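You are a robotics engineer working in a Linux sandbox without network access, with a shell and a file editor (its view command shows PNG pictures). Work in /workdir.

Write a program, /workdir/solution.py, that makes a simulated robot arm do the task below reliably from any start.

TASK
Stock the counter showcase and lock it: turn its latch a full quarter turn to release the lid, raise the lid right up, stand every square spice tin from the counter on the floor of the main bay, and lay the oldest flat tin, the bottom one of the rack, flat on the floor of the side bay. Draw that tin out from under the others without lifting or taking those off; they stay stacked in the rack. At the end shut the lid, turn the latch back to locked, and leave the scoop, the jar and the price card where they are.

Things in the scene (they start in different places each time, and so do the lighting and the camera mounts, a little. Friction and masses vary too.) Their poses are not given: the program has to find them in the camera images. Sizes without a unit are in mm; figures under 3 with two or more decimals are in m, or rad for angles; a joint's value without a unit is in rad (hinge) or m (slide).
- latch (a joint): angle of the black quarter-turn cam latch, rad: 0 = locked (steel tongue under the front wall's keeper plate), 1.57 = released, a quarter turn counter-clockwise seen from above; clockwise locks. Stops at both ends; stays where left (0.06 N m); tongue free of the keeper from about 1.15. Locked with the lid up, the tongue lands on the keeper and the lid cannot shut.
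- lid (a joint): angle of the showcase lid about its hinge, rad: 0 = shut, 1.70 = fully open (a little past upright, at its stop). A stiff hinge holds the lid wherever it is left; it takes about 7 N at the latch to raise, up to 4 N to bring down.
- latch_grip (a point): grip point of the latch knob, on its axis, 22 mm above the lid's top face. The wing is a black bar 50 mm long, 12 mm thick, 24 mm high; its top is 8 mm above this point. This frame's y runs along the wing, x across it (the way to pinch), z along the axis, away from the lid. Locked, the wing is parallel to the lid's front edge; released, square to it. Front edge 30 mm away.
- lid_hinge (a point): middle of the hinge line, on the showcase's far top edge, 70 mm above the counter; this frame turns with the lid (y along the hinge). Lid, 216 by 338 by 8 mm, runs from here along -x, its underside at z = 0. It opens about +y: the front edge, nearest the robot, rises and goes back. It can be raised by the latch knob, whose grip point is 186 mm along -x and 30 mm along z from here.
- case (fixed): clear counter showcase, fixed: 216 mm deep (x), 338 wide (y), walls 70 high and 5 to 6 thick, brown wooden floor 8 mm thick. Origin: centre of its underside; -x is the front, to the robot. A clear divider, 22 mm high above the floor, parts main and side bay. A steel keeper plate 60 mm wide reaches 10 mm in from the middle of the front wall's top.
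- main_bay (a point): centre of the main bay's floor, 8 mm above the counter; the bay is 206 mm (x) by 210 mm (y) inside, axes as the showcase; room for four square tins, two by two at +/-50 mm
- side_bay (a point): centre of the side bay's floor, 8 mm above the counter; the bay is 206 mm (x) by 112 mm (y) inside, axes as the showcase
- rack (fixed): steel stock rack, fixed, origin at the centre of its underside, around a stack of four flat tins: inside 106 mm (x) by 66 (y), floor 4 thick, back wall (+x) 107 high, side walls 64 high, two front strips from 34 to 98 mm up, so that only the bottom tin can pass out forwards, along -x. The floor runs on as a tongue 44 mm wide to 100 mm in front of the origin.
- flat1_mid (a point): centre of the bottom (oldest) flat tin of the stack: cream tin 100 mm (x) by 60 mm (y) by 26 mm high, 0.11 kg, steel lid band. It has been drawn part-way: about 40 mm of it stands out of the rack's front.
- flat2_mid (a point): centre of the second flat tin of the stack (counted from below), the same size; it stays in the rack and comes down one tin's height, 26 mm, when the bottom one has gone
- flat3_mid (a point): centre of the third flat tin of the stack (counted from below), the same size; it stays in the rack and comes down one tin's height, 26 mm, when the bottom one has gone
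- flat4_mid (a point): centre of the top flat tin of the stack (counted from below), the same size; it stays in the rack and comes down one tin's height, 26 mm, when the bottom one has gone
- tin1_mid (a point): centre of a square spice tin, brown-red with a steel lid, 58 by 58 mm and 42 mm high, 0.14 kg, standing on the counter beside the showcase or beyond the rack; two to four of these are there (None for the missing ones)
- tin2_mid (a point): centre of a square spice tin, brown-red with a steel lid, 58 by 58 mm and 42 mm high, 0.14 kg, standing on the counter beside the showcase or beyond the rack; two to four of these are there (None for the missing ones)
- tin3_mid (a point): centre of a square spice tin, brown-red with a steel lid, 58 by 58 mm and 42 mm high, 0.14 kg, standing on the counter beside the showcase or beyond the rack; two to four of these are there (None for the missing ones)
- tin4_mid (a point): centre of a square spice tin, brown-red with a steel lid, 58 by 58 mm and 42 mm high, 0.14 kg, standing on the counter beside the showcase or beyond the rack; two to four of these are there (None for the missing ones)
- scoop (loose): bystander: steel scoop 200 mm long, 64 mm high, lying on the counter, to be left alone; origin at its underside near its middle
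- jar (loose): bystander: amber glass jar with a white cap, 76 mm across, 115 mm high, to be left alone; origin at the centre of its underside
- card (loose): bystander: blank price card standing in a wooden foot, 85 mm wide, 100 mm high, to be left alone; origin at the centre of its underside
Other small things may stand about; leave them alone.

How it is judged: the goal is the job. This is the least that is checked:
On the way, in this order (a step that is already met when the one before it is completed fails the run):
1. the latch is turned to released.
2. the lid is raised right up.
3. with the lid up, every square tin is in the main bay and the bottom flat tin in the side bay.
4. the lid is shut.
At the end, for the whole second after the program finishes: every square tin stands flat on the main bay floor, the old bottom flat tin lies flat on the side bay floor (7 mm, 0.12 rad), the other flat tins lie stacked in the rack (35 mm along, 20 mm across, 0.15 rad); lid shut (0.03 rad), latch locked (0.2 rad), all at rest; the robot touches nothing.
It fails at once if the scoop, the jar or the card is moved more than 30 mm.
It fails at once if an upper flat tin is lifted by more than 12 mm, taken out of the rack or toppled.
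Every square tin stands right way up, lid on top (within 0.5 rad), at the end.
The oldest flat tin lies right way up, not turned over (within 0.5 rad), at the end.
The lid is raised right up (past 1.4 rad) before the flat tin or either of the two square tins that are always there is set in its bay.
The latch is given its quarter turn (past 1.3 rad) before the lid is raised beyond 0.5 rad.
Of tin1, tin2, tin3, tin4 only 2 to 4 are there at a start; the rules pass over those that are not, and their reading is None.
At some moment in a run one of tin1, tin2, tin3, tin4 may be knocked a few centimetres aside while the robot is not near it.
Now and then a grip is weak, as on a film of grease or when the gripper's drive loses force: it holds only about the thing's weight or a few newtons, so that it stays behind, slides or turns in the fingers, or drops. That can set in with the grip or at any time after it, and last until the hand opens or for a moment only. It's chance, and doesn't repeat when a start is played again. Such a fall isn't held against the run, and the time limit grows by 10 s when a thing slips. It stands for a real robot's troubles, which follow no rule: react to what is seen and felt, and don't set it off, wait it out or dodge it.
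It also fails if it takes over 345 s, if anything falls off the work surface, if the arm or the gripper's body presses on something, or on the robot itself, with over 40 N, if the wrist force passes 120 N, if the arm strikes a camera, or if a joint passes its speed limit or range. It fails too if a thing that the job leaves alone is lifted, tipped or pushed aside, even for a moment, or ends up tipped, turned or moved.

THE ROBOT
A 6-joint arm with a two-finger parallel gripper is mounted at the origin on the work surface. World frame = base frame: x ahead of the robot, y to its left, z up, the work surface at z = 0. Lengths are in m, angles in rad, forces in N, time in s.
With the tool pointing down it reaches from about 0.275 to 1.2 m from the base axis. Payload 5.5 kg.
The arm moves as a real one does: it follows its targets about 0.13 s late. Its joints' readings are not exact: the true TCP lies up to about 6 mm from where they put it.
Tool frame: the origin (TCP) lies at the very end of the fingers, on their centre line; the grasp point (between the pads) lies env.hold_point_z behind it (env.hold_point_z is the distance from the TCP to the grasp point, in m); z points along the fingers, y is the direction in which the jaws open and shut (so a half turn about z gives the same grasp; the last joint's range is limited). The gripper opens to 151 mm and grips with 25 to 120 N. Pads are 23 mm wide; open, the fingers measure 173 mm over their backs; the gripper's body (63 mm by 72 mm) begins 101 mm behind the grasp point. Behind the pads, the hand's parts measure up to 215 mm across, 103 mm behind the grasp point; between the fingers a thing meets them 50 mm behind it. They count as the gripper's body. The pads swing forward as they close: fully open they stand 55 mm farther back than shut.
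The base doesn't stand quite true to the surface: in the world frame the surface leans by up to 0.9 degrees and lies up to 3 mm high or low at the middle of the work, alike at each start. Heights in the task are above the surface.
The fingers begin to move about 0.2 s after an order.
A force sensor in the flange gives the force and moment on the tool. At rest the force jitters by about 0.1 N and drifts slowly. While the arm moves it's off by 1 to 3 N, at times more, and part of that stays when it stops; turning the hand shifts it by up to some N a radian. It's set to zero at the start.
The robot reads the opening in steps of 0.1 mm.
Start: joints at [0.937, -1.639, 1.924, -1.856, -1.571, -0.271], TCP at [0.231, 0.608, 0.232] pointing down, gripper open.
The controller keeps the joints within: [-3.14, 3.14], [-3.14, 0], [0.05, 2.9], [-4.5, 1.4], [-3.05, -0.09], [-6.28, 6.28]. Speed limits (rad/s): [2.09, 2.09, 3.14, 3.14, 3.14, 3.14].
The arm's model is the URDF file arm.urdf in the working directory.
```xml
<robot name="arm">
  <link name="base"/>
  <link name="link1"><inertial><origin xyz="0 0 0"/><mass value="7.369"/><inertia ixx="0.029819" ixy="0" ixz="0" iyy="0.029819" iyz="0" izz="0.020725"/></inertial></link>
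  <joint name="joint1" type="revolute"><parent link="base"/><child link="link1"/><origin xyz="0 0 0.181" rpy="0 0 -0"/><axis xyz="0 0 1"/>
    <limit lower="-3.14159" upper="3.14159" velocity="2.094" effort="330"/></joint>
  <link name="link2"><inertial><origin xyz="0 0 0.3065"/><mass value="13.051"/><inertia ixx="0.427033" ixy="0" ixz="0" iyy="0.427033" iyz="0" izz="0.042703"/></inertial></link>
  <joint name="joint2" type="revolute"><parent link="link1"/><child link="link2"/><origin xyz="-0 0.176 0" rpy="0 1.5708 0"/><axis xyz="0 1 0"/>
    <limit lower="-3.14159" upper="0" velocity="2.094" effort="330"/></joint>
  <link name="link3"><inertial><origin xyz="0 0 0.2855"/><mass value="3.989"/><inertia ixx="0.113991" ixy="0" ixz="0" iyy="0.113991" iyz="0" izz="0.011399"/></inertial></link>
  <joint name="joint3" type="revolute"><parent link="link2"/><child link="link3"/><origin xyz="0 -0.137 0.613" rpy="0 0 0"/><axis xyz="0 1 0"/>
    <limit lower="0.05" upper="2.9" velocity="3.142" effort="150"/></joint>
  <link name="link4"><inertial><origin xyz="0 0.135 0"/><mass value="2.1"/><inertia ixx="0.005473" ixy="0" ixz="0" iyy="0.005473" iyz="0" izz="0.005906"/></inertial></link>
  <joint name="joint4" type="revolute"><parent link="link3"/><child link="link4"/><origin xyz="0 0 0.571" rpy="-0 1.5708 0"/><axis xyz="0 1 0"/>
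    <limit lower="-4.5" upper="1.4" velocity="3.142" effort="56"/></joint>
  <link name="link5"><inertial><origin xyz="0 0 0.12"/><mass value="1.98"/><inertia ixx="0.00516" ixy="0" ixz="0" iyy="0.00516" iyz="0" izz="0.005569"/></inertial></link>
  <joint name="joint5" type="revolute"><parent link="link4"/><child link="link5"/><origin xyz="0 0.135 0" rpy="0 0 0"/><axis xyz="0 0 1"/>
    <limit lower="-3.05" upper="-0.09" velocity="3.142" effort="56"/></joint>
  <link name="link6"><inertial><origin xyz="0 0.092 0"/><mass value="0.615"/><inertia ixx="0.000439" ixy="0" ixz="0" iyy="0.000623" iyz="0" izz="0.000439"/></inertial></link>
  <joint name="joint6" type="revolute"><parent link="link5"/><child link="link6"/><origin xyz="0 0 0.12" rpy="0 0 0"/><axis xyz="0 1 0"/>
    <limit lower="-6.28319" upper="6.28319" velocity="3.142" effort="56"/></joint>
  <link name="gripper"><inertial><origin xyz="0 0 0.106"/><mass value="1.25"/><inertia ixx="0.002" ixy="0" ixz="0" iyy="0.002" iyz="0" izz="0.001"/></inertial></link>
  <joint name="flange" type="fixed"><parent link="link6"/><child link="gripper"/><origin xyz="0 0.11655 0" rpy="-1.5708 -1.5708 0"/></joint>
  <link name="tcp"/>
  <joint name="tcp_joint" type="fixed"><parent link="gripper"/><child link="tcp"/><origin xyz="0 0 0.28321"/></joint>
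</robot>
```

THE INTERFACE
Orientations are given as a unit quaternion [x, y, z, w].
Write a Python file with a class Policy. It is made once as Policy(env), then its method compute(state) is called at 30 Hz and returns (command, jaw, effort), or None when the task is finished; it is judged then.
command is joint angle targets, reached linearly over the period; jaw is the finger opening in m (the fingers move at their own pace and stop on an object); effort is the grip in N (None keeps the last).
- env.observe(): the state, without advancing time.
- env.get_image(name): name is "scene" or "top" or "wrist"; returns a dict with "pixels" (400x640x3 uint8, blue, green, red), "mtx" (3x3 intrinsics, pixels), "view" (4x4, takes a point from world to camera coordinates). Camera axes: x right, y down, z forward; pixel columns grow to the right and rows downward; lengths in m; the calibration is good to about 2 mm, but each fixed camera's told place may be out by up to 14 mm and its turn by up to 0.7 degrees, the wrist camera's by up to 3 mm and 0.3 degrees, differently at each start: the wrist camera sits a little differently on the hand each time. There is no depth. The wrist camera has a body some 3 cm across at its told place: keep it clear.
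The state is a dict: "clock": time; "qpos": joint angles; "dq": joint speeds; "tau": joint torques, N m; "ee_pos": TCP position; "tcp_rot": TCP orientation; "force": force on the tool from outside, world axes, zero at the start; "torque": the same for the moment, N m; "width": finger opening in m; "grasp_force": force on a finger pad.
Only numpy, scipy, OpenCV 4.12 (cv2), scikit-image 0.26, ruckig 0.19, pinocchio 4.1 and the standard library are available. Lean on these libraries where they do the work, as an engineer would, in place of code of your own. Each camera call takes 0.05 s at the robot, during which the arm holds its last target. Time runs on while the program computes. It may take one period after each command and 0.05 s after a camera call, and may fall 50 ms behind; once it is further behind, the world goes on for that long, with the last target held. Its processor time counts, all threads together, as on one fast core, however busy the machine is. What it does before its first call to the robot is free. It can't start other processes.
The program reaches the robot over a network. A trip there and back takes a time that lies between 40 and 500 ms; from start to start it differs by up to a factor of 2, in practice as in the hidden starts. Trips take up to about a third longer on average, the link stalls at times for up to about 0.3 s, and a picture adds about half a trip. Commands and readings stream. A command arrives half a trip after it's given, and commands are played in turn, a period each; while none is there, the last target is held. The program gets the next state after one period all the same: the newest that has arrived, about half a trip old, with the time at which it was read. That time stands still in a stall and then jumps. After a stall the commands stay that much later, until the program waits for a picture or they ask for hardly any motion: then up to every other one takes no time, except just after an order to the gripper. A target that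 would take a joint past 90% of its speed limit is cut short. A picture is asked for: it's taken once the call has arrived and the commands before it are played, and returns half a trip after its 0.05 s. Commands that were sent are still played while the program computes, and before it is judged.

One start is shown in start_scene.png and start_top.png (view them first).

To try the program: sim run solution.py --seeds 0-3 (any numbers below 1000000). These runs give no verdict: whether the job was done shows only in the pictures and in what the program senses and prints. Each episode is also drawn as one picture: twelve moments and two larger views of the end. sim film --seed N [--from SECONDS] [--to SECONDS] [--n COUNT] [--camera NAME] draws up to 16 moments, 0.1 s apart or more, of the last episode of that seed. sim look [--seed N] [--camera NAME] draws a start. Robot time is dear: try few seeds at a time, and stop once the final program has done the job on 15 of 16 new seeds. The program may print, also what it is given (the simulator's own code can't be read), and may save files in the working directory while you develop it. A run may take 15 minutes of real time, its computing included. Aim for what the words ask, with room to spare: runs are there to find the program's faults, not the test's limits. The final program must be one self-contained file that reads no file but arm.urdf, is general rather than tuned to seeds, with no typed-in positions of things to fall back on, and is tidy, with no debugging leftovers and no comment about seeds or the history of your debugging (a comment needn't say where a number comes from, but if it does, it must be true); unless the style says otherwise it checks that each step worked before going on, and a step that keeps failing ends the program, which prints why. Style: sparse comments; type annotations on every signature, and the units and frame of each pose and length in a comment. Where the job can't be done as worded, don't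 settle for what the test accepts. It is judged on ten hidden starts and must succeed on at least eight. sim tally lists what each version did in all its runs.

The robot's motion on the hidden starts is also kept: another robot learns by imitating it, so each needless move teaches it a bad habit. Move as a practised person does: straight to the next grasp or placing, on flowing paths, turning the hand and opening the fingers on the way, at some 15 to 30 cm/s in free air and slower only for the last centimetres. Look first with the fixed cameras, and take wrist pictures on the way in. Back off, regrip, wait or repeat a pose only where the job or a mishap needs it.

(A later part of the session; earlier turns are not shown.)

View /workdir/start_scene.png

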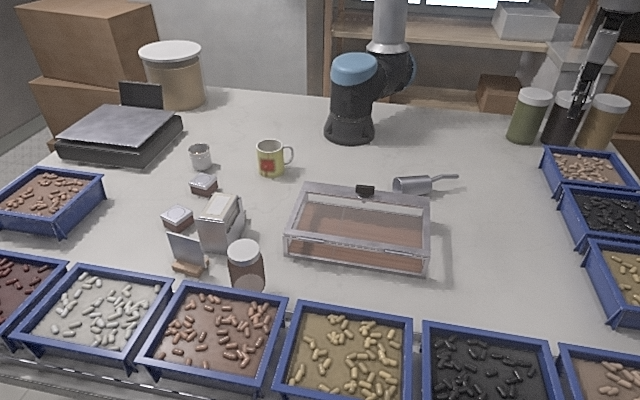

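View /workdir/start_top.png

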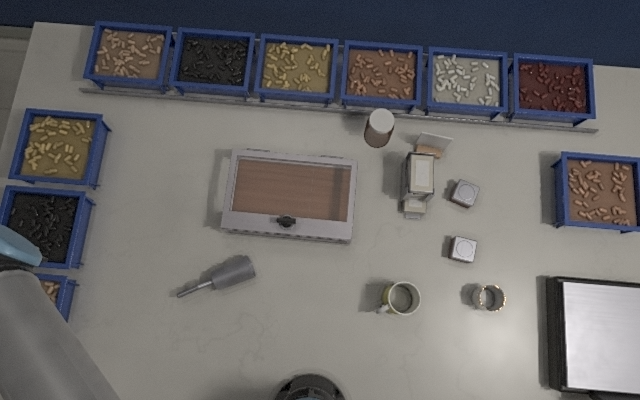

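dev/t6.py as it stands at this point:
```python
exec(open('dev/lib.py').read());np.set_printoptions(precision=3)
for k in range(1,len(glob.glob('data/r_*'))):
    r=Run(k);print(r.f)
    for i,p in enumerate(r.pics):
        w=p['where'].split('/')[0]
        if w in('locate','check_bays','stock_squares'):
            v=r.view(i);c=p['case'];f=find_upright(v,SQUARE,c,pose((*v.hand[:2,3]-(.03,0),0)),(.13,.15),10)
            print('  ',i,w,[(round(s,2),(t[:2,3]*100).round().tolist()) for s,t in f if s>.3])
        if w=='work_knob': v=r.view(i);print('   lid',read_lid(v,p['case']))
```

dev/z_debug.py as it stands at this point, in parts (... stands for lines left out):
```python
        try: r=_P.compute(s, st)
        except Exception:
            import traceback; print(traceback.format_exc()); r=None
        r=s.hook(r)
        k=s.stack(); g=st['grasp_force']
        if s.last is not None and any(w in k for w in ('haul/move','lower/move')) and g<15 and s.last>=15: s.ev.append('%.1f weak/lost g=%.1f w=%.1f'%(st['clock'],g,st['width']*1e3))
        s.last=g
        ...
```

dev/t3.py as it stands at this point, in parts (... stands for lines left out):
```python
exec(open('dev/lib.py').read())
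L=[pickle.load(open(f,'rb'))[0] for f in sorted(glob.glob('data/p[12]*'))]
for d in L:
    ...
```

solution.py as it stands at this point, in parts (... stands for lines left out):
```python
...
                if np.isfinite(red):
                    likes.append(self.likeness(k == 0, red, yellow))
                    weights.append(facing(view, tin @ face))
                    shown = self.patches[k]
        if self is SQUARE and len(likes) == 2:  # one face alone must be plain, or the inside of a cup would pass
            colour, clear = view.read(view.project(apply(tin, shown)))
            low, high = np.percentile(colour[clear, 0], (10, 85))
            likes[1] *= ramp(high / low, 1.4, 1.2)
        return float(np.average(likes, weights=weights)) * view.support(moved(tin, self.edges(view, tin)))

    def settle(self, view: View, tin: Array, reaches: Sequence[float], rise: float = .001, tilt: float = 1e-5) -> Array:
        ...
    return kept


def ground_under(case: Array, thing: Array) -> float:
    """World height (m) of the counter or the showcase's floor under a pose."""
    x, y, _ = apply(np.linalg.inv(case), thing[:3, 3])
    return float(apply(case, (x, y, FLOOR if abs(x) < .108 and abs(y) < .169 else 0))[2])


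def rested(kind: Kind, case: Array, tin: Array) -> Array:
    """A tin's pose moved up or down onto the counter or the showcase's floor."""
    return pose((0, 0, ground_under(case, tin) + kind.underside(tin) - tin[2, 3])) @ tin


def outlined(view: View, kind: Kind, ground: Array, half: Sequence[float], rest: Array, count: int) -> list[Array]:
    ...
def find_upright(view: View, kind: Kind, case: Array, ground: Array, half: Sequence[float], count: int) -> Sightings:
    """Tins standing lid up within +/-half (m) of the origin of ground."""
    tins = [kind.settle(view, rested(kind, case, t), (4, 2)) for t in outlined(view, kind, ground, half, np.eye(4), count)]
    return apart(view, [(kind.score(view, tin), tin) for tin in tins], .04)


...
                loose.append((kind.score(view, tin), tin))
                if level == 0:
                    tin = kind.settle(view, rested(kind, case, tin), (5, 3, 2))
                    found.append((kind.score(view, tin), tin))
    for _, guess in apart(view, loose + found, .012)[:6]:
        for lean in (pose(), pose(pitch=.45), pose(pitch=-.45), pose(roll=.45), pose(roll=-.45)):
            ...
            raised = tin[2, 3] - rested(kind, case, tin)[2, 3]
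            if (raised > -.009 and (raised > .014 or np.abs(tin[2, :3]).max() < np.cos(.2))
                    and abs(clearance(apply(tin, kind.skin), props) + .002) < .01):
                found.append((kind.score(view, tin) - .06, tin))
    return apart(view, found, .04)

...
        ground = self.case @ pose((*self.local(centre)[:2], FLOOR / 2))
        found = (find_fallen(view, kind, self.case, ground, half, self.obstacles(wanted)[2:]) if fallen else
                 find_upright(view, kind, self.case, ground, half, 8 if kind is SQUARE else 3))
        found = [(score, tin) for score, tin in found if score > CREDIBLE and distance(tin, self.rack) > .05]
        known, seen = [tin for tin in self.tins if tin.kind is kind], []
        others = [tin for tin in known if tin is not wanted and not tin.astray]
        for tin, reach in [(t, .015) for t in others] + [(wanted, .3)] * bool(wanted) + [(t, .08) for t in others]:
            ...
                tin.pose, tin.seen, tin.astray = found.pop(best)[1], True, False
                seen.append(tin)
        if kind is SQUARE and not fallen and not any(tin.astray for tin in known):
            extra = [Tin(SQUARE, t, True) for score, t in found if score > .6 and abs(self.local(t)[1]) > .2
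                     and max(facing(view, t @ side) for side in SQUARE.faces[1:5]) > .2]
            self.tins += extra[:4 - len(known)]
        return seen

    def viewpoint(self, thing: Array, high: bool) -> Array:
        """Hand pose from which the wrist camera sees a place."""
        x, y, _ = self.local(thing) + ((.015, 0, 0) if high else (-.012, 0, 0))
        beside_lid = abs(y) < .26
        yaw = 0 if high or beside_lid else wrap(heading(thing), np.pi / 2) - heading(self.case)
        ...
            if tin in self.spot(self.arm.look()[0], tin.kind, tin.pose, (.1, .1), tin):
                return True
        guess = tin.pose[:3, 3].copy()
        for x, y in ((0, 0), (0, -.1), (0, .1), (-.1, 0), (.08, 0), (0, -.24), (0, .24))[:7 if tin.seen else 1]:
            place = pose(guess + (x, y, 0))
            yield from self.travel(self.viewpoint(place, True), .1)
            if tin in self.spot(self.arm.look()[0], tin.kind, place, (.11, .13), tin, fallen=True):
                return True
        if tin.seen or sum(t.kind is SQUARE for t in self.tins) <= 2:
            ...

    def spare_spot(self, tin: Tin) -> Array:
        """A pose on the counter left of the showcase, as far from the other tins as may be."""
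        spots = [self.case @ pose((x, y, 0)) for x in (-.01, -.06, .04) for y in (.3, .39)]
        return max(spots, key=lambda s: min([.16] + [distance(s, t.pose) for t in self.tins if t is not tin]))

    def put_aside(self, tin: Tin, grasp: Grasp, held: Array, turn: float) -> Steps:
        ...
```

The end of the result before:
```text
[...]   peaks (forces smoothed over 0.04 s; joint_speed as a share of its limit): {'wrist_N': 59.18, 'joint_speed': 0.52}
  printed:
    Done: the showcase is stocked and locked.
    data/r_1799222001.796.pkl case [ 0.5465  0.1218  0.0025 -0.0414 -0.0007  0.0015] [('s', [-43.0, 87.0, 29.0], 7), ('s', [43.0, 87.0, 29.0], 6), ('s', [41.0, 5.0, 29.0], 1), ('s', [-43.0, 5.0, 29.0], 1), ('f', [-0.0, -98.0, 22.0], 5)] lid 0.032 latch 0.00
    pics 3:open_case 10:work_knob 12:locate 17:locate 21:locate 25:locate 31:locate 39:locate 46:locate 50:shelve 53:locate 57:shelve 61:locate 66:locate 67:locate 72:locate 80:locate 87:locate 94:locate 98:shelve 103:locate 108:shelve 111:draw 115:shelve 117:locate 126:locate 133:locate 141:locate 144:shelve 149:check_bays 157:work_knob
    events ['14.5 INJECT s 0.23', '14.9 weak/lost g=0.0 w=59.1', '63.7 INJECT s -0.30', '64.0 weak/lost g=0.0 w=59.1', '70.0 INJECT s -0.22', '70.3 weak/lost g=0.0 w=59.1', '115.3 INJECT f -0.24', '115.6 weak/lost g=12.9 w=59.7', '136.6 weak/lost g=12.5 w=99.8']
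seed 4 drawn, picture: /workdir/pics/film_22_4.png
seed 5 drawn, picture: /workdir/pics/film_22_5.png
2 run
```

```bash
cd /workdir; cat >> dev/lib.py <<'E'
def story(key,f='m.png',a=5,b=None,n=5):
    r=Run(key);O=[]
    for i in range(a,b or len(r.pics)-1):
        p=r.pics[i];v=r.view(i);o=p['pixels'].copy()
        nxt=r.pics[i+1].get('tins');aft=p.get('after',[])
        for k,t in aft:
            K=SQUARE if k=='s' else FLAT;draw(p,v,moved(t,K.edges(v,t)),1,out=o)
        o=o[:300,130:510].copy();cv2.putText(o,f"{i} {p['st']['clock']:.0f} {p['where']}",(4,14),0,.5,(0,255,255));O.append(o)
    sheet(O,n,f)
E
python3 - <<'E'
exec(open('/workdir/dev/ed.py').read())
ed('z_debug',"        r=s.hook(r)\n","""        if 'after' not in s.e.pics[-1]: s.e.pics[-1]['after']=[(t.kind.name[0],t.pose.copy()) for t in s.tins if t.seen and not t.astray]
        r=s.hook(r)
""")
E
python3 -c "
exec(open('dev/lib.py').read());story('936.692');story('001.796','m2.png')"
```

View /workdir/m.png

View /workdir/m2.png

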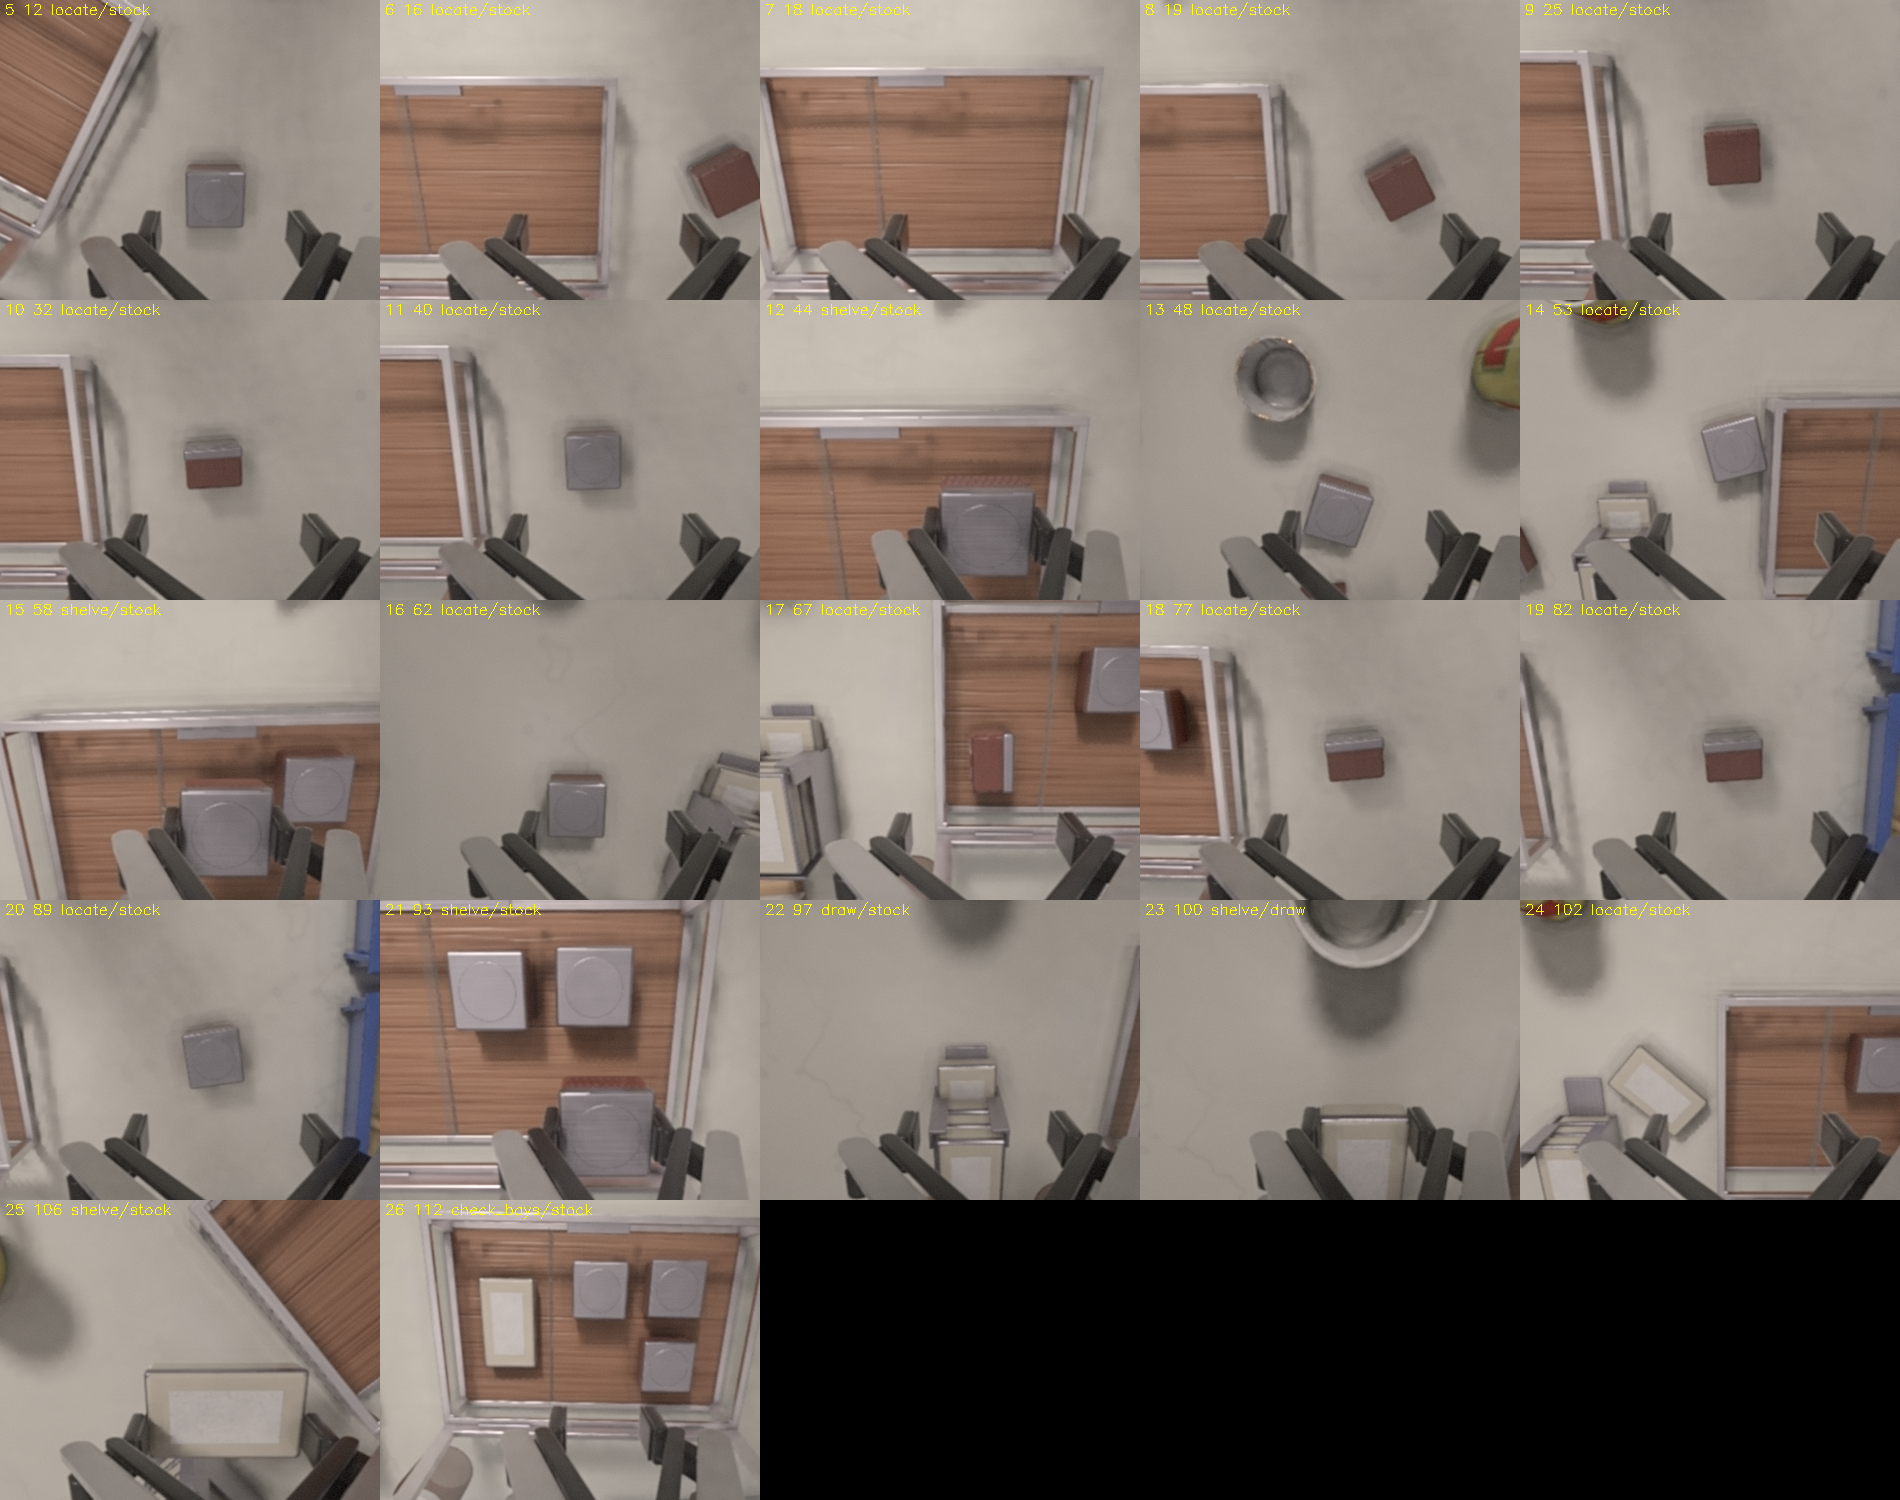

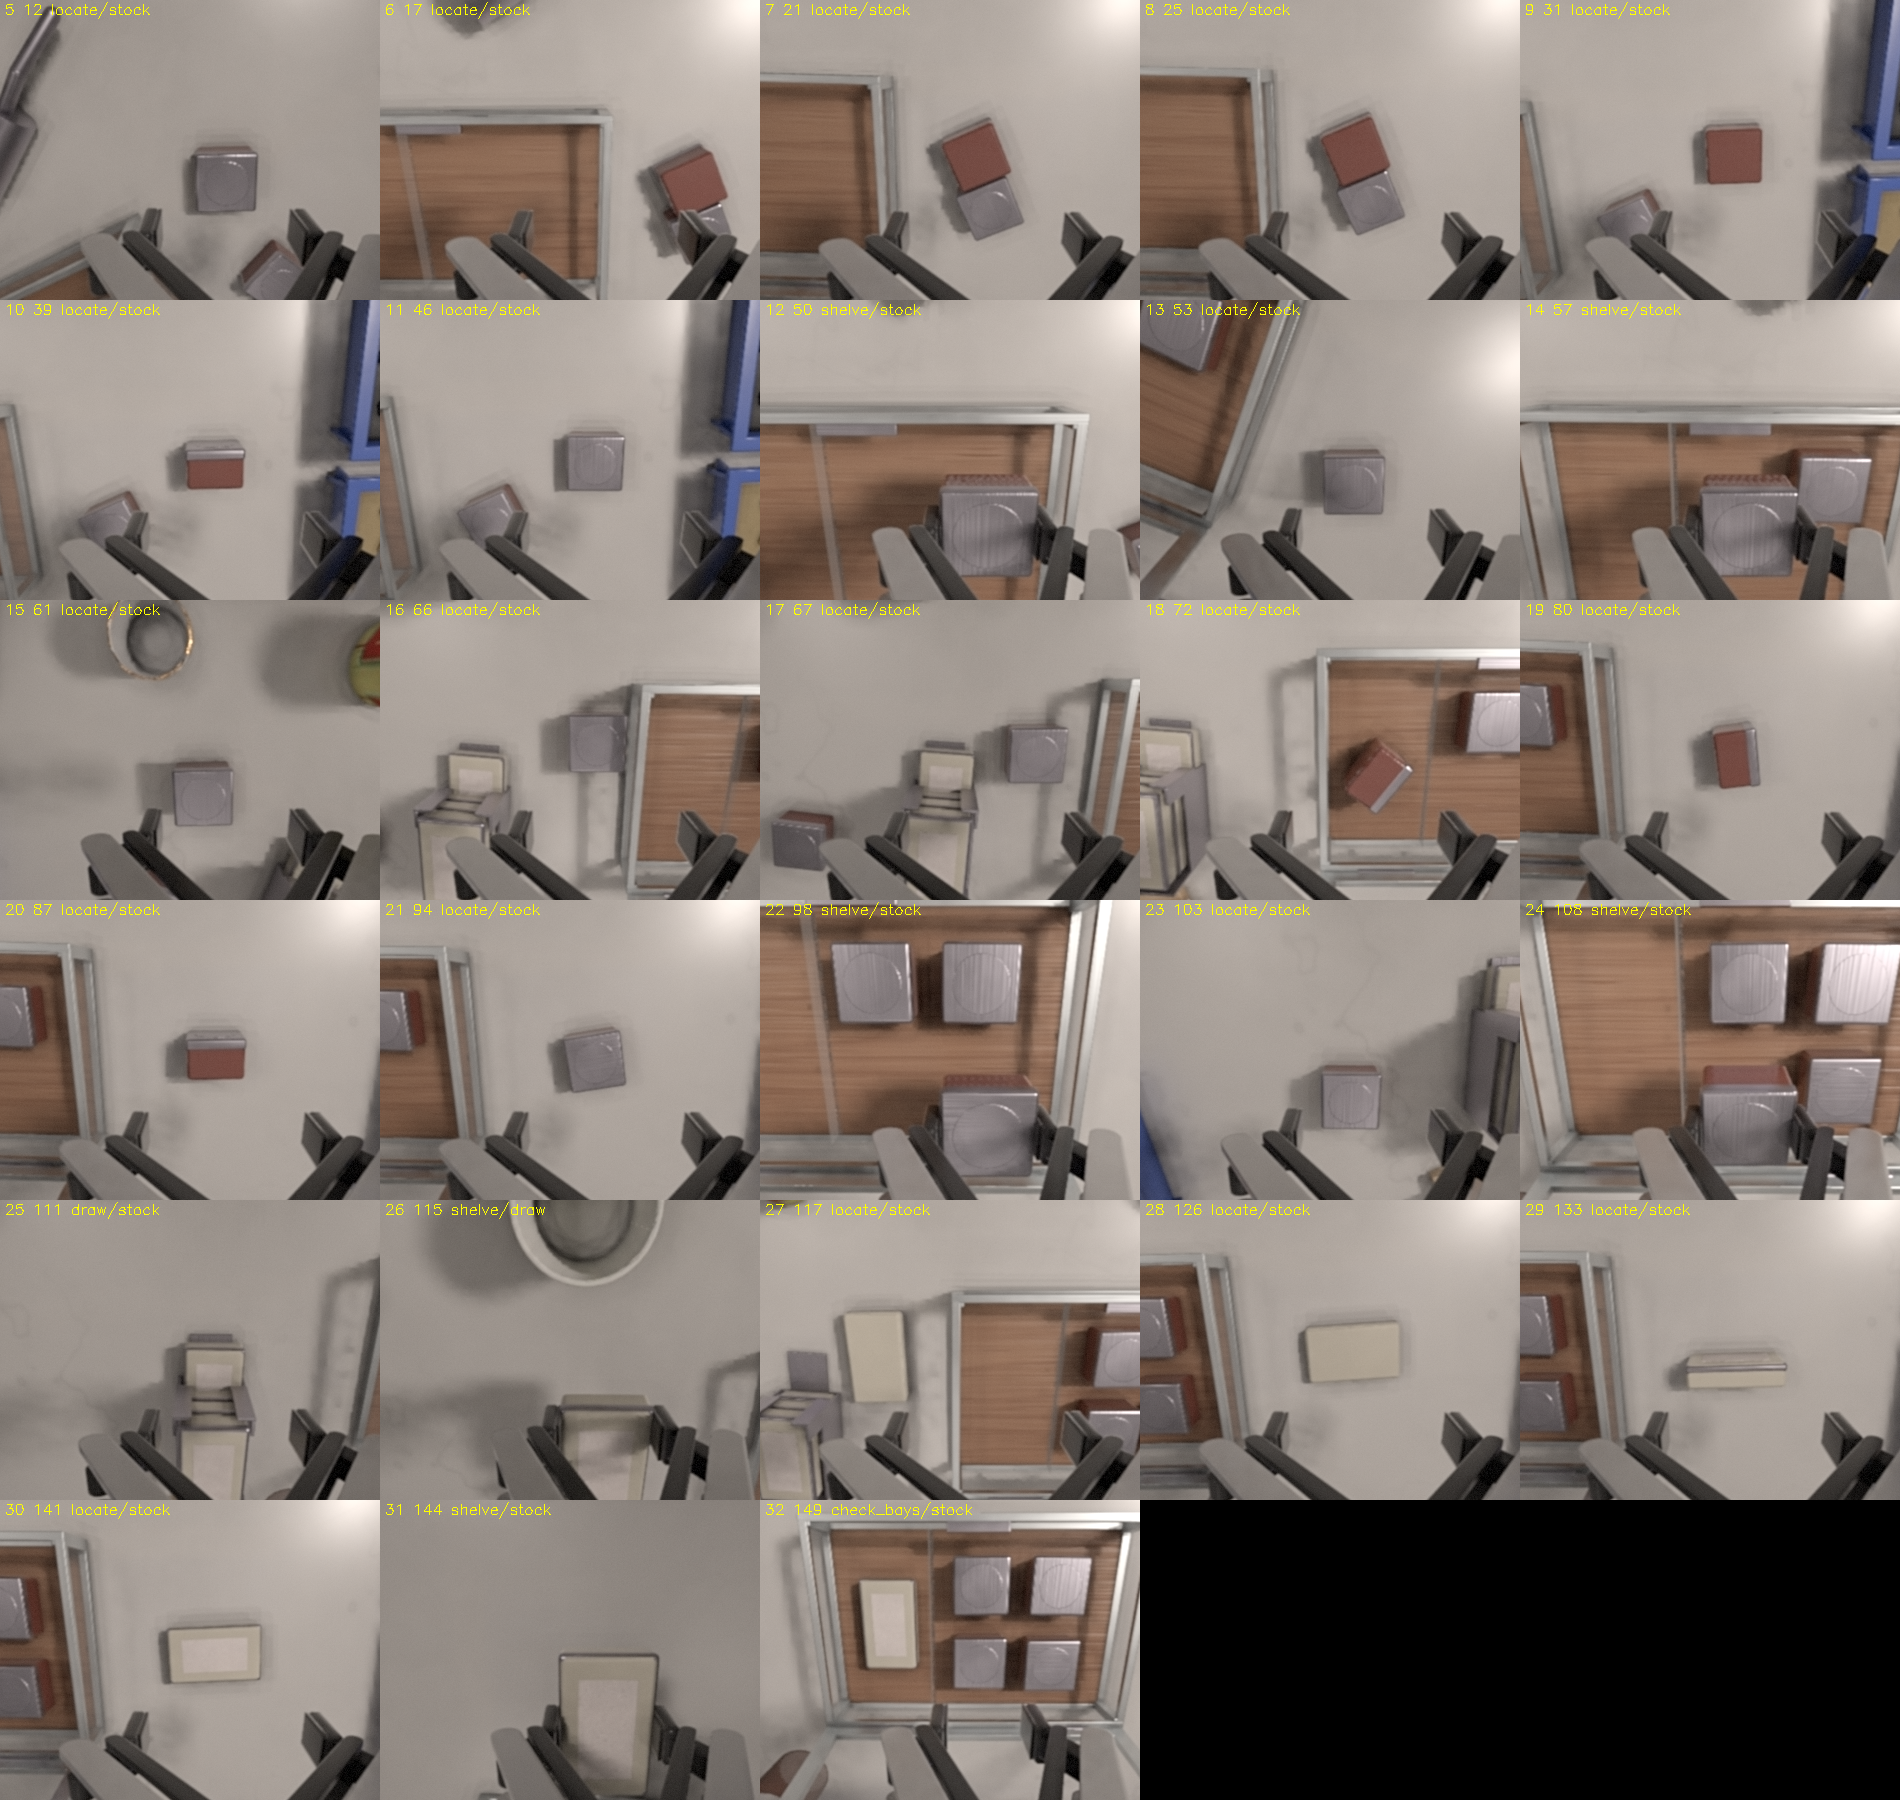

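```bash
cd /workdir; python3 - <<'E'
exec(open('dev/ed.py').read())
ed('c_things','''        if self is SQUARE and len(likes) == 2:  # one face alone must be plain, or the inside of a cup would pass
            colour, clear = view.read(view.project(apply(tin, shown)))
            low, high = np.percentile(colour[clear, 0], (10, 85))
            likes[1] *= ramp(high / low, 1.4, 1.2)
''','','''                    shown = self.patches[k]
''','',
'''def ground_under(case: Array, thing: Array) -> float:
    """World height (m) of the counter or the showcase's floor under a pose."""
    x, y, _ = apply(np.linalg.inv(case), thing[:3, 3])
    return float(apply(case, (x, y, FLOOR if abs(x) < .108 and abs(y) < .169 else 0))[2])
''','''def in_case(case: Array, thing: Array) -> bool:
    return bool((np.abs(apply(np.linalg.inv(case), thing[:3, 3])[:2]) < (.108, .169)).all())
''',
'''    return pose((0, 0, ground_under(case, tin) + kind.underside(tin) - tin[2, 3])) @ tin
''','''    height = apply(np.linalg.inv(case), tin[:3, 3])[2]
    return lifted(tin, FLOOR * in_case(case, tin) + kind.underside(tin) - height)


def credit(view: View, kind: Kind, case: Array, tin: Array) -> float:
    """A sighting's score. On the counter a square tin must show some red, since the mouth of a cup is like its lid."""
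    if kind is FLAT or in_case(case, tin):
        return kind.score(view, tin)
    red = [np.nan_to_num(view.tint(apply(tin, points))[1]) for face, points in zip(kind.faces[1:], kind.patches[1:])
           if facing(view, tin @ face) > .1]
    return kind.score(view, tin) * (.4 + .6 * ramp(max(red, default=0), .015, .04))
''',
'[(kind.score(view, tin), tin) for tin in tins]','[(credit(view, kind, case, tin), tin) for tin in tins]',
'found.append((kind.score(view, tin), tin))','found.append((credit(view, kind, case, tin), tin))',
'found.append((kind.score(view, tin) - .06, tin))','found.append((credit(view, kind, case, tin) - .06, tin))')
ed('e_task','((.015, 0, 0) if high else (-.012, 0, 0))','((-.01, 0, 0) if high else (-.028, 0, 0))',
'''        found = [(score, tin) for score, tin in found if score > CREDIBLE and distance(tin, self.rack) > .05]
''','''        taken = [self.rack] + [tin.pose for tin in self.tins if tin.kind is not kind and not tin.astray]
        found = [(score, tin) for score, tin in found
                 if score > CREDIBLE and all(np.linalg.norm(tin[:3, 3] - t[:3, 3]) > .032 for t in taken)
                 and distance(tin, self.rack) > .05]
''',
'''if score > .6 and abs(self.local(t)[1]) > .2
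                     and max(facing(view, t @ side) for side in SQUARE.faces[1:5]) > .2]''','if score > .6 and not in_case(self.case, t)]',
'((0, 0), (0, -.1), (0, .1), (-.1, 0), (.08, 0), (0, -.24), (0, .24))[:7 if tin.seen else 1]','((0, 0), (-.1, 0), (0, .14), (0, -.14), (.09, 0), (-.1, .14), (-.1, -.14), (0, .3), (0, -.3))[:9 if tin.seen else 2]',
'(.11, .13), tin, fallen','(.12, .19), tin, fallen',
'''        spots = [self.case @ pose((x, y, 0)) for x in (-.01, -.06, .04) for y in (.3, .39)]
        return max(spots, key=lambda s: min([.16] + [distance(s, t.pose) for t in self.tins if t is not tin]))''',
'''        spots = [self.case @ pose((x, y, 0)) for x in (-.01, -.06, .04) for y in (.3, .37)]
        others = [t.pose for t in self.tins if t is not tin and not in_case(self.case, t.pose)]
        return max(spots, key=lambda s: round(min([.16] + [distance(s, other) for other in others]), 2))''')
ed('e_task','taken = [self.rack] + [','taken = [')
E
python3 dev/t6.py | cut -c1-170| grep -v lid; python3 -c "
exec(open('dev/lib.py').read());r=Run('001.796');r.table(17,24,6);r.table(154,157,2)"
```

```text
data/r_1799221150.198.pkl
   5 stock_squares [(0.71, [58.0, 42.0])]
   6 stock_squares []
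   7 stock_squares [(0.75, [46.0, -38.0])]
   8 stock_squares [(0.75, [59.0, 18.0])]
   9 stock_squares [(0.7, [60.0, -37.0])]
   10 stock_squares []
data/r_1799221611.037.pkl
   5 locate [(0.78, [46.0, 42.0])]
   7 locate [(0.75, [46.0, -37.0]), (0.46, [33.0, -44.0])]
   11 check_bays [(0.9, [48.0, 10.0]), (0.85, [48.0, 19.0]), (0.72, [54.0, 0.0]), (0.4, [46.0, 25.0])]
data/r_1799221645.048.pkl
   5 locate []
   7 locate [(0.75, [56.0, 40.0])]
   9 locate [(0.64, [46.0, -37.0]), (0.33, [31.0, -22.0])]
   11 locate [(0.74, [58.0, -36.0])]
   16 check_bays [(0.88, [49.0, 13.0]), (0.77, [54.0, 26.0]), (0.74, [48.0, 21.0]), (0.69, [56.0, 3.0]), (0.67, [58.0, 13.0])]
data/r_1799221647.040.pkl
   5 locate [(0.78, [58.0, 41.0]), (0.49, [49.0, 28.0])]
   7 locate [(0.77, [45.0, -38.0])]
   9 locate []
   10 locate []
   11 locate []
   12 locate []
   13 locate []
   14 locate []
   15 locate []
   16 locate []
   17 locate []
   18 locate []
data/r_1799221675.879.pkl
   5 locate [(0.71, [46.0, 42.0])]
   7 locate [(0.71, [58.0, 41.0])]
   9 locate [(0.74, [45.0, -36.0]), (0.43, [32.0, -43.0])]
   11 locate [(0.75, [58.0, -39.0])]
   15 check_bays [(0.9, [49.0, 11.0]), (0.78, [49.0, 19.0]), (0.65, [57.0, 11.0]), (0.55, [58.0, 19.0])]
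data/r_1799221936.692.pkl
   5 locate [(0.76, [57.0, 41.0]), (0.41, [50.0, 28.0])]
   6 locate []
   7 locate []
   8 locate [(0.48, [48.0, 28.0])]
   9 locate []
   10 locate []
   11 locate [(0.74, [58.0, 41.0])]
   13 locate [(0.77, [45.0, -38.0])]
   14 locate [(0.77, [48.0, -9.0])]
   16 locate [(0.75, [58.0, -39.0])]
   17 locate [(0.81, [51.0, 12.0])]
   18 locate []
   19 locate [(0.4, [60.0, 51.0])]
   20 locate [(0.67, [58.0, 50.0])]
   24 locate []
   26 check_bays [(0.89, [51.0, 12.0]), (0.78, [52.0, 20.0]), (0.67, [60.0, 19.0]), (0.53, [55.0, 1.0])]
data/r_1799222001.796.pkl
   5 locate [(0.73, [45.0, 40.0])]
   6 locate [(0.44, [58.0, 40.0])]
   7 locate [(0.71, [58.0, 40.0]), (0.53, [54.0, 33.0]), (0.38, [57.0, 36.0])]
   8 locate [(0.74, [58.0, 40.0]), (0.51, [55.0, 33.0])]
   9 locate []
   10 locate []
   11 locate [(0.69, [52.0, 52.0])]
   13 locate [(0.67, [58.0, 40.0]), (0.36, [67.0, 25.0])]
   15 locate [(0.7, [46.0, -36.0])]
   16 locate [(0.6, [49.0, -8.0])]
   17 locate [(0.68, [51.0, -12.0])]
   18 locate [(0.89, [50.0, 13.0])]
   19 locate [(0.47, [49.0, 29.0])]
   20 locate []
   21 locate [(0.75, [56.0, 43.0]), (0.46, [47.0, 29.0])]
   23 locate [(0.73, [60.0, -40.0])]
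   27 locate []
   28 locate []
   29 locate [(0.49, [49.0, 29.0])]
   30 locate []
   32 check_bays [(0.89, [50.0, 13.0]), (0.83, [51.0, 21.0]), (0.76, [59.0, 13.0]), (0.7, [59.0, 21.0])]
 17.10 [505.6 295.7 166.5] [ 0.01 -0.  ] F [-1.4 -6.1  0.7] w 100.0/84 g 0 stock/set_right/pick/move 1.68 1.57
 17.30 [512.7 334.6 150.4] [ 0.16 -0.  ] F [-1.  -7.7  2.4] w 84.1/84 g 0 stock/set_right/pick/move 1.68 1.57
 17.51 [519.5 371.8 131.6] [ 0.3 -0. ] F [-0.9 -7.1  0.6] w 83.9/84 g 0 stock/set_right/pick/move 1.68 1.57
 17.71 [522.  383.4 103.9] [ 0.34 -0.  ] F [-0.4 -5.2 -0.8] w 83.9/84 g 0 stock/set_right/pick/move 1.68 1.57
 17.91 [522.3 383.1  79.4] [ 0.35 -0.  ] F [ 0.2 -5.8  0.3] w 83.9/84 g 0 stock/set_right/pick/move 1.68 1.57
 18.11 [522.6 382.3  55.4] [ 0.35 -0.  ] F [ 0.4 -5.5  0.7] w 83.9/84 g 0 stock/set_right/pick/move 1.68 1.57
 18.31 [522.8 381.6  31.5] [ 0.35 -0.  ] F [-1.3 -5.1  0.4] w 83.9/84 g 0 stock/set_right/pick/move 1.68 1.57
 18.51 [523.  381.2  19.8] [ 0.35 -0.  ] F [ 0.5 -7.7 -0.1] w 83.9/84 g 0 stock/set_right/pick/move 1.68 1.57
 18.71 [523.  381.2  19.7] [ 0.35 -0.  ] F [ 0.4 -5.6 -0.4] w 83.9/46 g 0 stock/set_right/pick/grip/wait 1.68 1.57
 18.91 [523.  381.2  19.7] [ 0.35 -0.  ] F [-0.2 -6.1  0.6] w 78.9/46 g 0 stock/set_right/pick/grip/wait 1.68 1.57
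 19.10 [523.  381.2  19.8] [ 0.35 -0.  ] F [-0.4 -6.6  5.5] w 58.2/46 g 26 stock/set_right/put_aside/set_down/lower/move 1.68 1.57
 19.31 [523.  381.2  19.8] [ 0.35 -0.  ] F [-0.4 -6.3  4.8] w 58.2/65 g 26 stock/set_right/put_aside/set_down/let_go/release/wait 1.68 1.57
 19.51 [523.  381.2  20.3] [ 0.35 -0.  ] F [-0.6 -6.5  0.3] w 64.8/65 g 0 stock/locate/travel/move 1.68 1.57
 19.71 [523.  381.2  38.8] [ 0.35 -0.  ] F [ 0.3 -6.1 -0. ] w 65.0/65 g 0 stock/locate/travel/move 1.68 1.57
 19.91 [523.1 381.2  88.2] [ 0.34 -0.  ] F [ 1.1 -6.2 -2.1] w 65.0/65 g 0 stock/locate/travel/move 1.68 1.57
 20.11 [526.8 381.1 137.2] [ 0.25 -0.  ] F [-1.3 -6.9  1.1] w 65.0/100 g 0 stock/locate/travel/move 1.68 1.57
 20.31 [534.9 380.7 165.1] [ 0.04 -0.  ] F [-1.5 -4.6  0.2] w 65.0/100 g 0 stock/locate/travel/move 1.68 1.57
 20.51 [538.2 380.6 172.7] [-0.04 -0.  ] F [-0.1 -5.4  0.9] w 80.7/100 g 0 stock/locate/travel/move 1.68 1.57
 21.22 [537.9 380.9 171.3] [-0.03 -0.  ] F [-1.  -6.3  0.2] w 100.0/84 g 0 stock/set_right/pick/move 1.68 1.57
 21.43 [533.7 384.7 155.5] [ 0.1 -0. ] F [-0.4 -6.3  0.8] w 99.4/84 g 0 stock/set_right/pick/move 1.68 1.57
 21.62 [527.3 390.1 127.2] [ 0.31 -0.  ] F [-0.7 -5.6  1.1] w 83.9/84 g 0 stock/set_right/pick/move 1.68 1.57
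 21.82 [526.1 389.5  96.4] [ 0.37 -0.  ] F [ 1.1 -4.3  1.3] w 83.9/84 g 0 stock/set_right/pick/move 1.68 1.57
 22.02 [527.1 386.9  72.1] [0.38 0.  ] F [-0.8 -6.2  1.2] w 83.9/84 g 0 stock/set_right/pick/move 1.68 1.57
 22.23 [528.1 384.3  48.3] [0.38 0.  ] F [ 0.3 -4.7  0.4] w 83.9/84 g 0 stock/set_right/pick/move 1.68 1.57
 22.43 [529.1 381.8  25.5] [0.38 0.  ] F [-0.1 -5.7  1.5] w 83.9/84 g 0 stock/set_right/pick/move 1.68 1.57
 22.62 [529.4 381.1  19.2] [0.38 0.  ] F [-0.4 -5.9  0.4] w 83.9/84 g 0 stock/set_right/pick/move 1.68 1.57
 22.82 [529.4 381.1  19.2] [0.38 0.  ] F [-0.8 -5.4 -0. ] w 83.9/46 g 0 stock/set_right/pick/grip/wait 1.68 1.57
 23.02 [529.4 381.1  19.2] [0.38 0.  ] F [-0.4 -5.7  0.2] w 75.0/46 g 0 stock/set_right/pick/grip/wait 1.68 1.57
 23.23 [529.4 381.1  19.3] [ 0.38 -0.  ] F [-0.4 -6.5  5.3] w 59.1/65 g 26 stock/set_right/put_aside/set_down/let_go/release/wait 1.68 1.57
 23.43 [529.4 381.1  19.3] [ 0.38 -0.  ] F [-0.4 -6.4  4.8] w 59.1/65 g 26 stock/set_right/put_aside/set_down/let_go/release/wait 1.68 1.57
 23.62 [529.4 381.1  20.7] [ 0.38 -0.  ] F [-0.4 -6.  -0.2] w 65.0/65 g 0 stock/locate/travel/move 1.68 1.57
 23.82 [529.4 381.1  44.8] [ 0.38 -0.  ] F [-0.3 -6.2 -0.9] w 65.0/65 g 0 stock/locate/travel/move 1.68 1.57
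154.06 [468.6 124.9  92.9] [-0.04  0.  ] F [  1.1 -21.5   1.9] w 10.4/0 g 25 shut_case/work_knob/move 1.68 1.57
154.12 [468.6 124.9  92.5] [-0.04  0.  ] F [  0.5 -22.    1.6] w 10.4/0 g 25 shut_case/work_knob/move 1.68 1.57
154.19 [468.6 124.9  92. ] [-0.04  0.  ] F [  0.5 -21.6   2. ] w 10.4/0 g 25 shut_case/work_knob/move 1.68 1.57
154.26 [468.6 124.9  91.5] [-0.04  0.  ] F [ -0.1 -21.2   2.7] w 10.4/0 g 25 shut_case/work_knob/move 1.68 1.57
154.32 [468.6 124.9  91.1] [-0.04  0.  ] F [ -0.3 -21.8   2.4] w 10.4/0 g 25 shut_case/work_knob/move 1.68 1.57
154.39 [468.6 124.9  90.6] [-0.04  0.  ] F [ -0.3 -22.2   2.5] w 10.4/0 g 25 shut_case/work_knob/move 1.68 1.57
154.45 [468.6 124.9  90.1] [-0.04  0.  ] F [ -0.5 -21.8   2.8] w 10.4/0 g 25 shut_case/work_knob/move 1.68 1.57
154.53 [469.  124.   91.5] [-0.04  0.  ] F [ -7.3 -21.3  15.3] w 10.6/0 g 27 shut_case/work_knob/move 1.68 1.57
154.59 [469.2 123.6  92.2] [-0.04  0.  ] F [-12.9 -21.   25.3] w 10.6/0 g 28 shut_case/work_knob/move 1.68 1.57
154.66 [469.2 123.6  92.2] [-0.05  0.  ] F [-17.6 -20.5  31.9] w 10.6/0 g 29 shut_case/work_knob/move 1.68 1.57
154.72 [469.1 123.6  92.2] [-0.07  0.  ] F [-13.4 -17.5  20.9] w 10.6/0 g 27 shut_case/work_knob/move 1.68 1.57
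154.75 [469.1 123.7  92.2] [-0.12  0.  ] F [-11.1 -16.2  15.9] w 10.6/0 g 27 shut_case/work_knob/move 1.68 1.57
154.86 [469.1 123.7  92.2] [-0.19  0.  ] F [ -5.6 -13.3   6.2] w 10.6/0 g 25 shut_case/work_knob/move 1.68 1.57
154.93 [469.1 123.8  92.2] [-0.28  0.  ] F [ -4.9 -11.9   3.9] w 10.6/0 g 25 shut_case/work_knob/move 1.68 1.57
154.99 [469.  123.9  92.2] [-0.39  0.  ] F [ -3.6 -12.    3.6] w 10.6/0 g 25 shut_case/work_knob/move 1.68 1.57
155.06 [469.  124.   92.2] [-0.5  0. ] F [ -3.6 -11.3   3.2] w 10.6/0 g 25 shut_case/work_knob/move 1.68 1.57
155.12 [468.9 124.1  92.2] [-0.61  0.  ] F [ -4.3 -12.4   3.8] w 10.6/0 g 25 shut_case/work_knob/move 1.68 1.57
155.19 [468.9 124.2  92.2] [-0.72  0.  ] F [ -2.8 -12.5   3.2] w 10.6/0 g 25 shut_case/work_knob/move 1.68 1.57
155.26 [468.8 124.3  92.2] [-0.83  0.  ] F [ -2.1 -12.2   2.5] w 10.4/0 g 25 shut_case/work_knob/move 1.68 1.57
155.32 [468.8 124.4  92.2] [-0.94  0.  ] F [ -2.1 -13.5   0.4] w 10.4/0 g 25 shut_case/work_knob/move 1.68 1.57
155.39 [468.7 124.5  92.2] [-1.05  0.  ] F [ -1.5 -13.9  -0.3] w 10.4/0 g 25 shut_case/work_knob/move 1.68 1.57
155.46 [468.7 124.5  92.2] [-1.16  0.  ] F [ -1.1 -15.5   0. ] w 10.4/0 g 25 shut_case/work_knob/move 1.68 1.57
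155.53 [468.6 124.6  92.2] [-1.27  0.  ] F [ -1.7 -15.8  -1. ] w 10.4/0 g 25 shut_case/work_knob/move 1.68 1.57
155.59 [468.6 124.7  92.2] [-1.37  0.  ] F [ -1.  -16.3  -1.8] w 10.4/0 g 25 shut_case/work_knob/move 1.68 1.57
155.66 [468.6 124.8  92.2] [-1.46  0.  ] F [  0.  -17.2  -1.9] w 10.4/0 g 25 shut_case/work_knob/move 1.68 1.57
155.72 [468.5 124.9  92.2] [-1.53  0.  ] F [  0.1 -18.1  -1. ] w 10.4/0 g 25 shut_case/work_knob/move 1.68 1.57
155.78 [468.5 124.9  92.2] [-1.58  0.  ] F [  0.9 -18.5  -0.5] w 10.4/0 g 25 shut_case/work_knob/move 1.68 1.57
155.86 [468.5 124.9  92.2] [-1.6  0. ] F [ -1.1 -18.7  -1.9] w 10.4/0 g 25 shut_case/work_knob/move 1.68 1.57
155.92 [468.5 124.9  92.2] [-1.61  0.  ] F [  0.4 -19.5  -1.5] w 10.4/0 g 25 shut_case/work_knob/move 1.68 1.57
155.99 [468.5 124.9  92.2] [-1.61  0.  ] F [  0.6 -18.7  -1.2] w 10.4/36 g 25 shut_case/work_knob/release/wait 1.68 1.57
156.06 [468.5 124.9  92.2] [-1.61  0.  ] F [  0.6 -19.7  -1.4] w 10.4/36 g 25 shut_case/work_knob/release/wait 1.68 1.57
156.12 [468.5 124.9  92.2] [-1.61  0.  ] F [  1.  -18.5  -1.4] w 10.4/36 g 25 shut_case/work_knob/release/wait 1.68 1.57
156.19 [468.5 124.9  92.2] [-1.61  0.  ] F [  1.2 -19.5  -1.7] w 10.4/36 g 25 shut_case/work_knob/release/wait 1.68 1.57
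156.26 [468.5 124.9  92.2] [-1.61  0.  ] F [  1.6 -20.1  -1.5] w 10.4/36 g 25 shut_case/work_knob/release/wait 1.68 1.57
156.32 [468.5 124.9  92.2] [-1.61  0.  ] F [  1.5 -18.6  -5.4] w 11.2/36 g 16 shut_case/work_knob/release/wait 1.68 1.57
156.39 [468.5 124.9  92.8] [-1.61  0.  ] F [ 0.2 -0.4  0.2] w 20.9/36 g 0 shut_case/work_knob/move 1.68 1.57
156.46 [468.5 124.9  95.3] [-1.61  0.  ] F [-0.3 -0.5  0.4] w 31.5/36 g 0 shut_case/work_knob/move 1.68 1.57
156.52 [468.5 124.9 101.2] [-1.61  0.  ] F [-0.3 -0.7  0.4] w 35.9/36 g 0 shut_case/work_knob/move 1.68 1.57
156.59 [468.5 124.9 111.2] [-1.61  0.  ] F [-0.7 -0.8  0.1] w 36.0/36 g 0 shut_case/work_knob/move 1.68 1.57
156.66 [468.5 124.9 124.6] [-1.61  0.  ] F [-0.6 -0.7 -0.6] w 36.0/36 g 0 shut_case/work_knob/move 1.68 1.57
156.72 [468.5 124.9 138.6] [-1.61  0.  ] F [-1.  -1.1 -1.4] w 36.0/36 g 0 shut_case/work_knob/move 1.68 1.57
156.79 [468.5 124.8 150. ] [-1.61  0.  ] F [ 0.4 -0.9 -1.3] w 36.0/36 g 0 shut_case/work_knob/move 1.68 1.57
156.86 [468.5 124.8 157.4] [-1.61  0.  ] F [-0.4 -0.7 -0.6] w 36.0/36 g 0 shut_case/work_knob/move 1.68 1.57
156.93 [468.5 124.8 161.1] [-1.61  0.  ] F [-1.  -1.8  1.1] w 36.0/36 g 0 shut_case/work_knob/move 1.68 1.57
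156.99 [468.5 124.8 162.1] [-1.61  0.  ] F [-1.3 -0.9 -0.3] w 36.0/36 g 0 shut_case/work_knob/move 1.68 1.57
```

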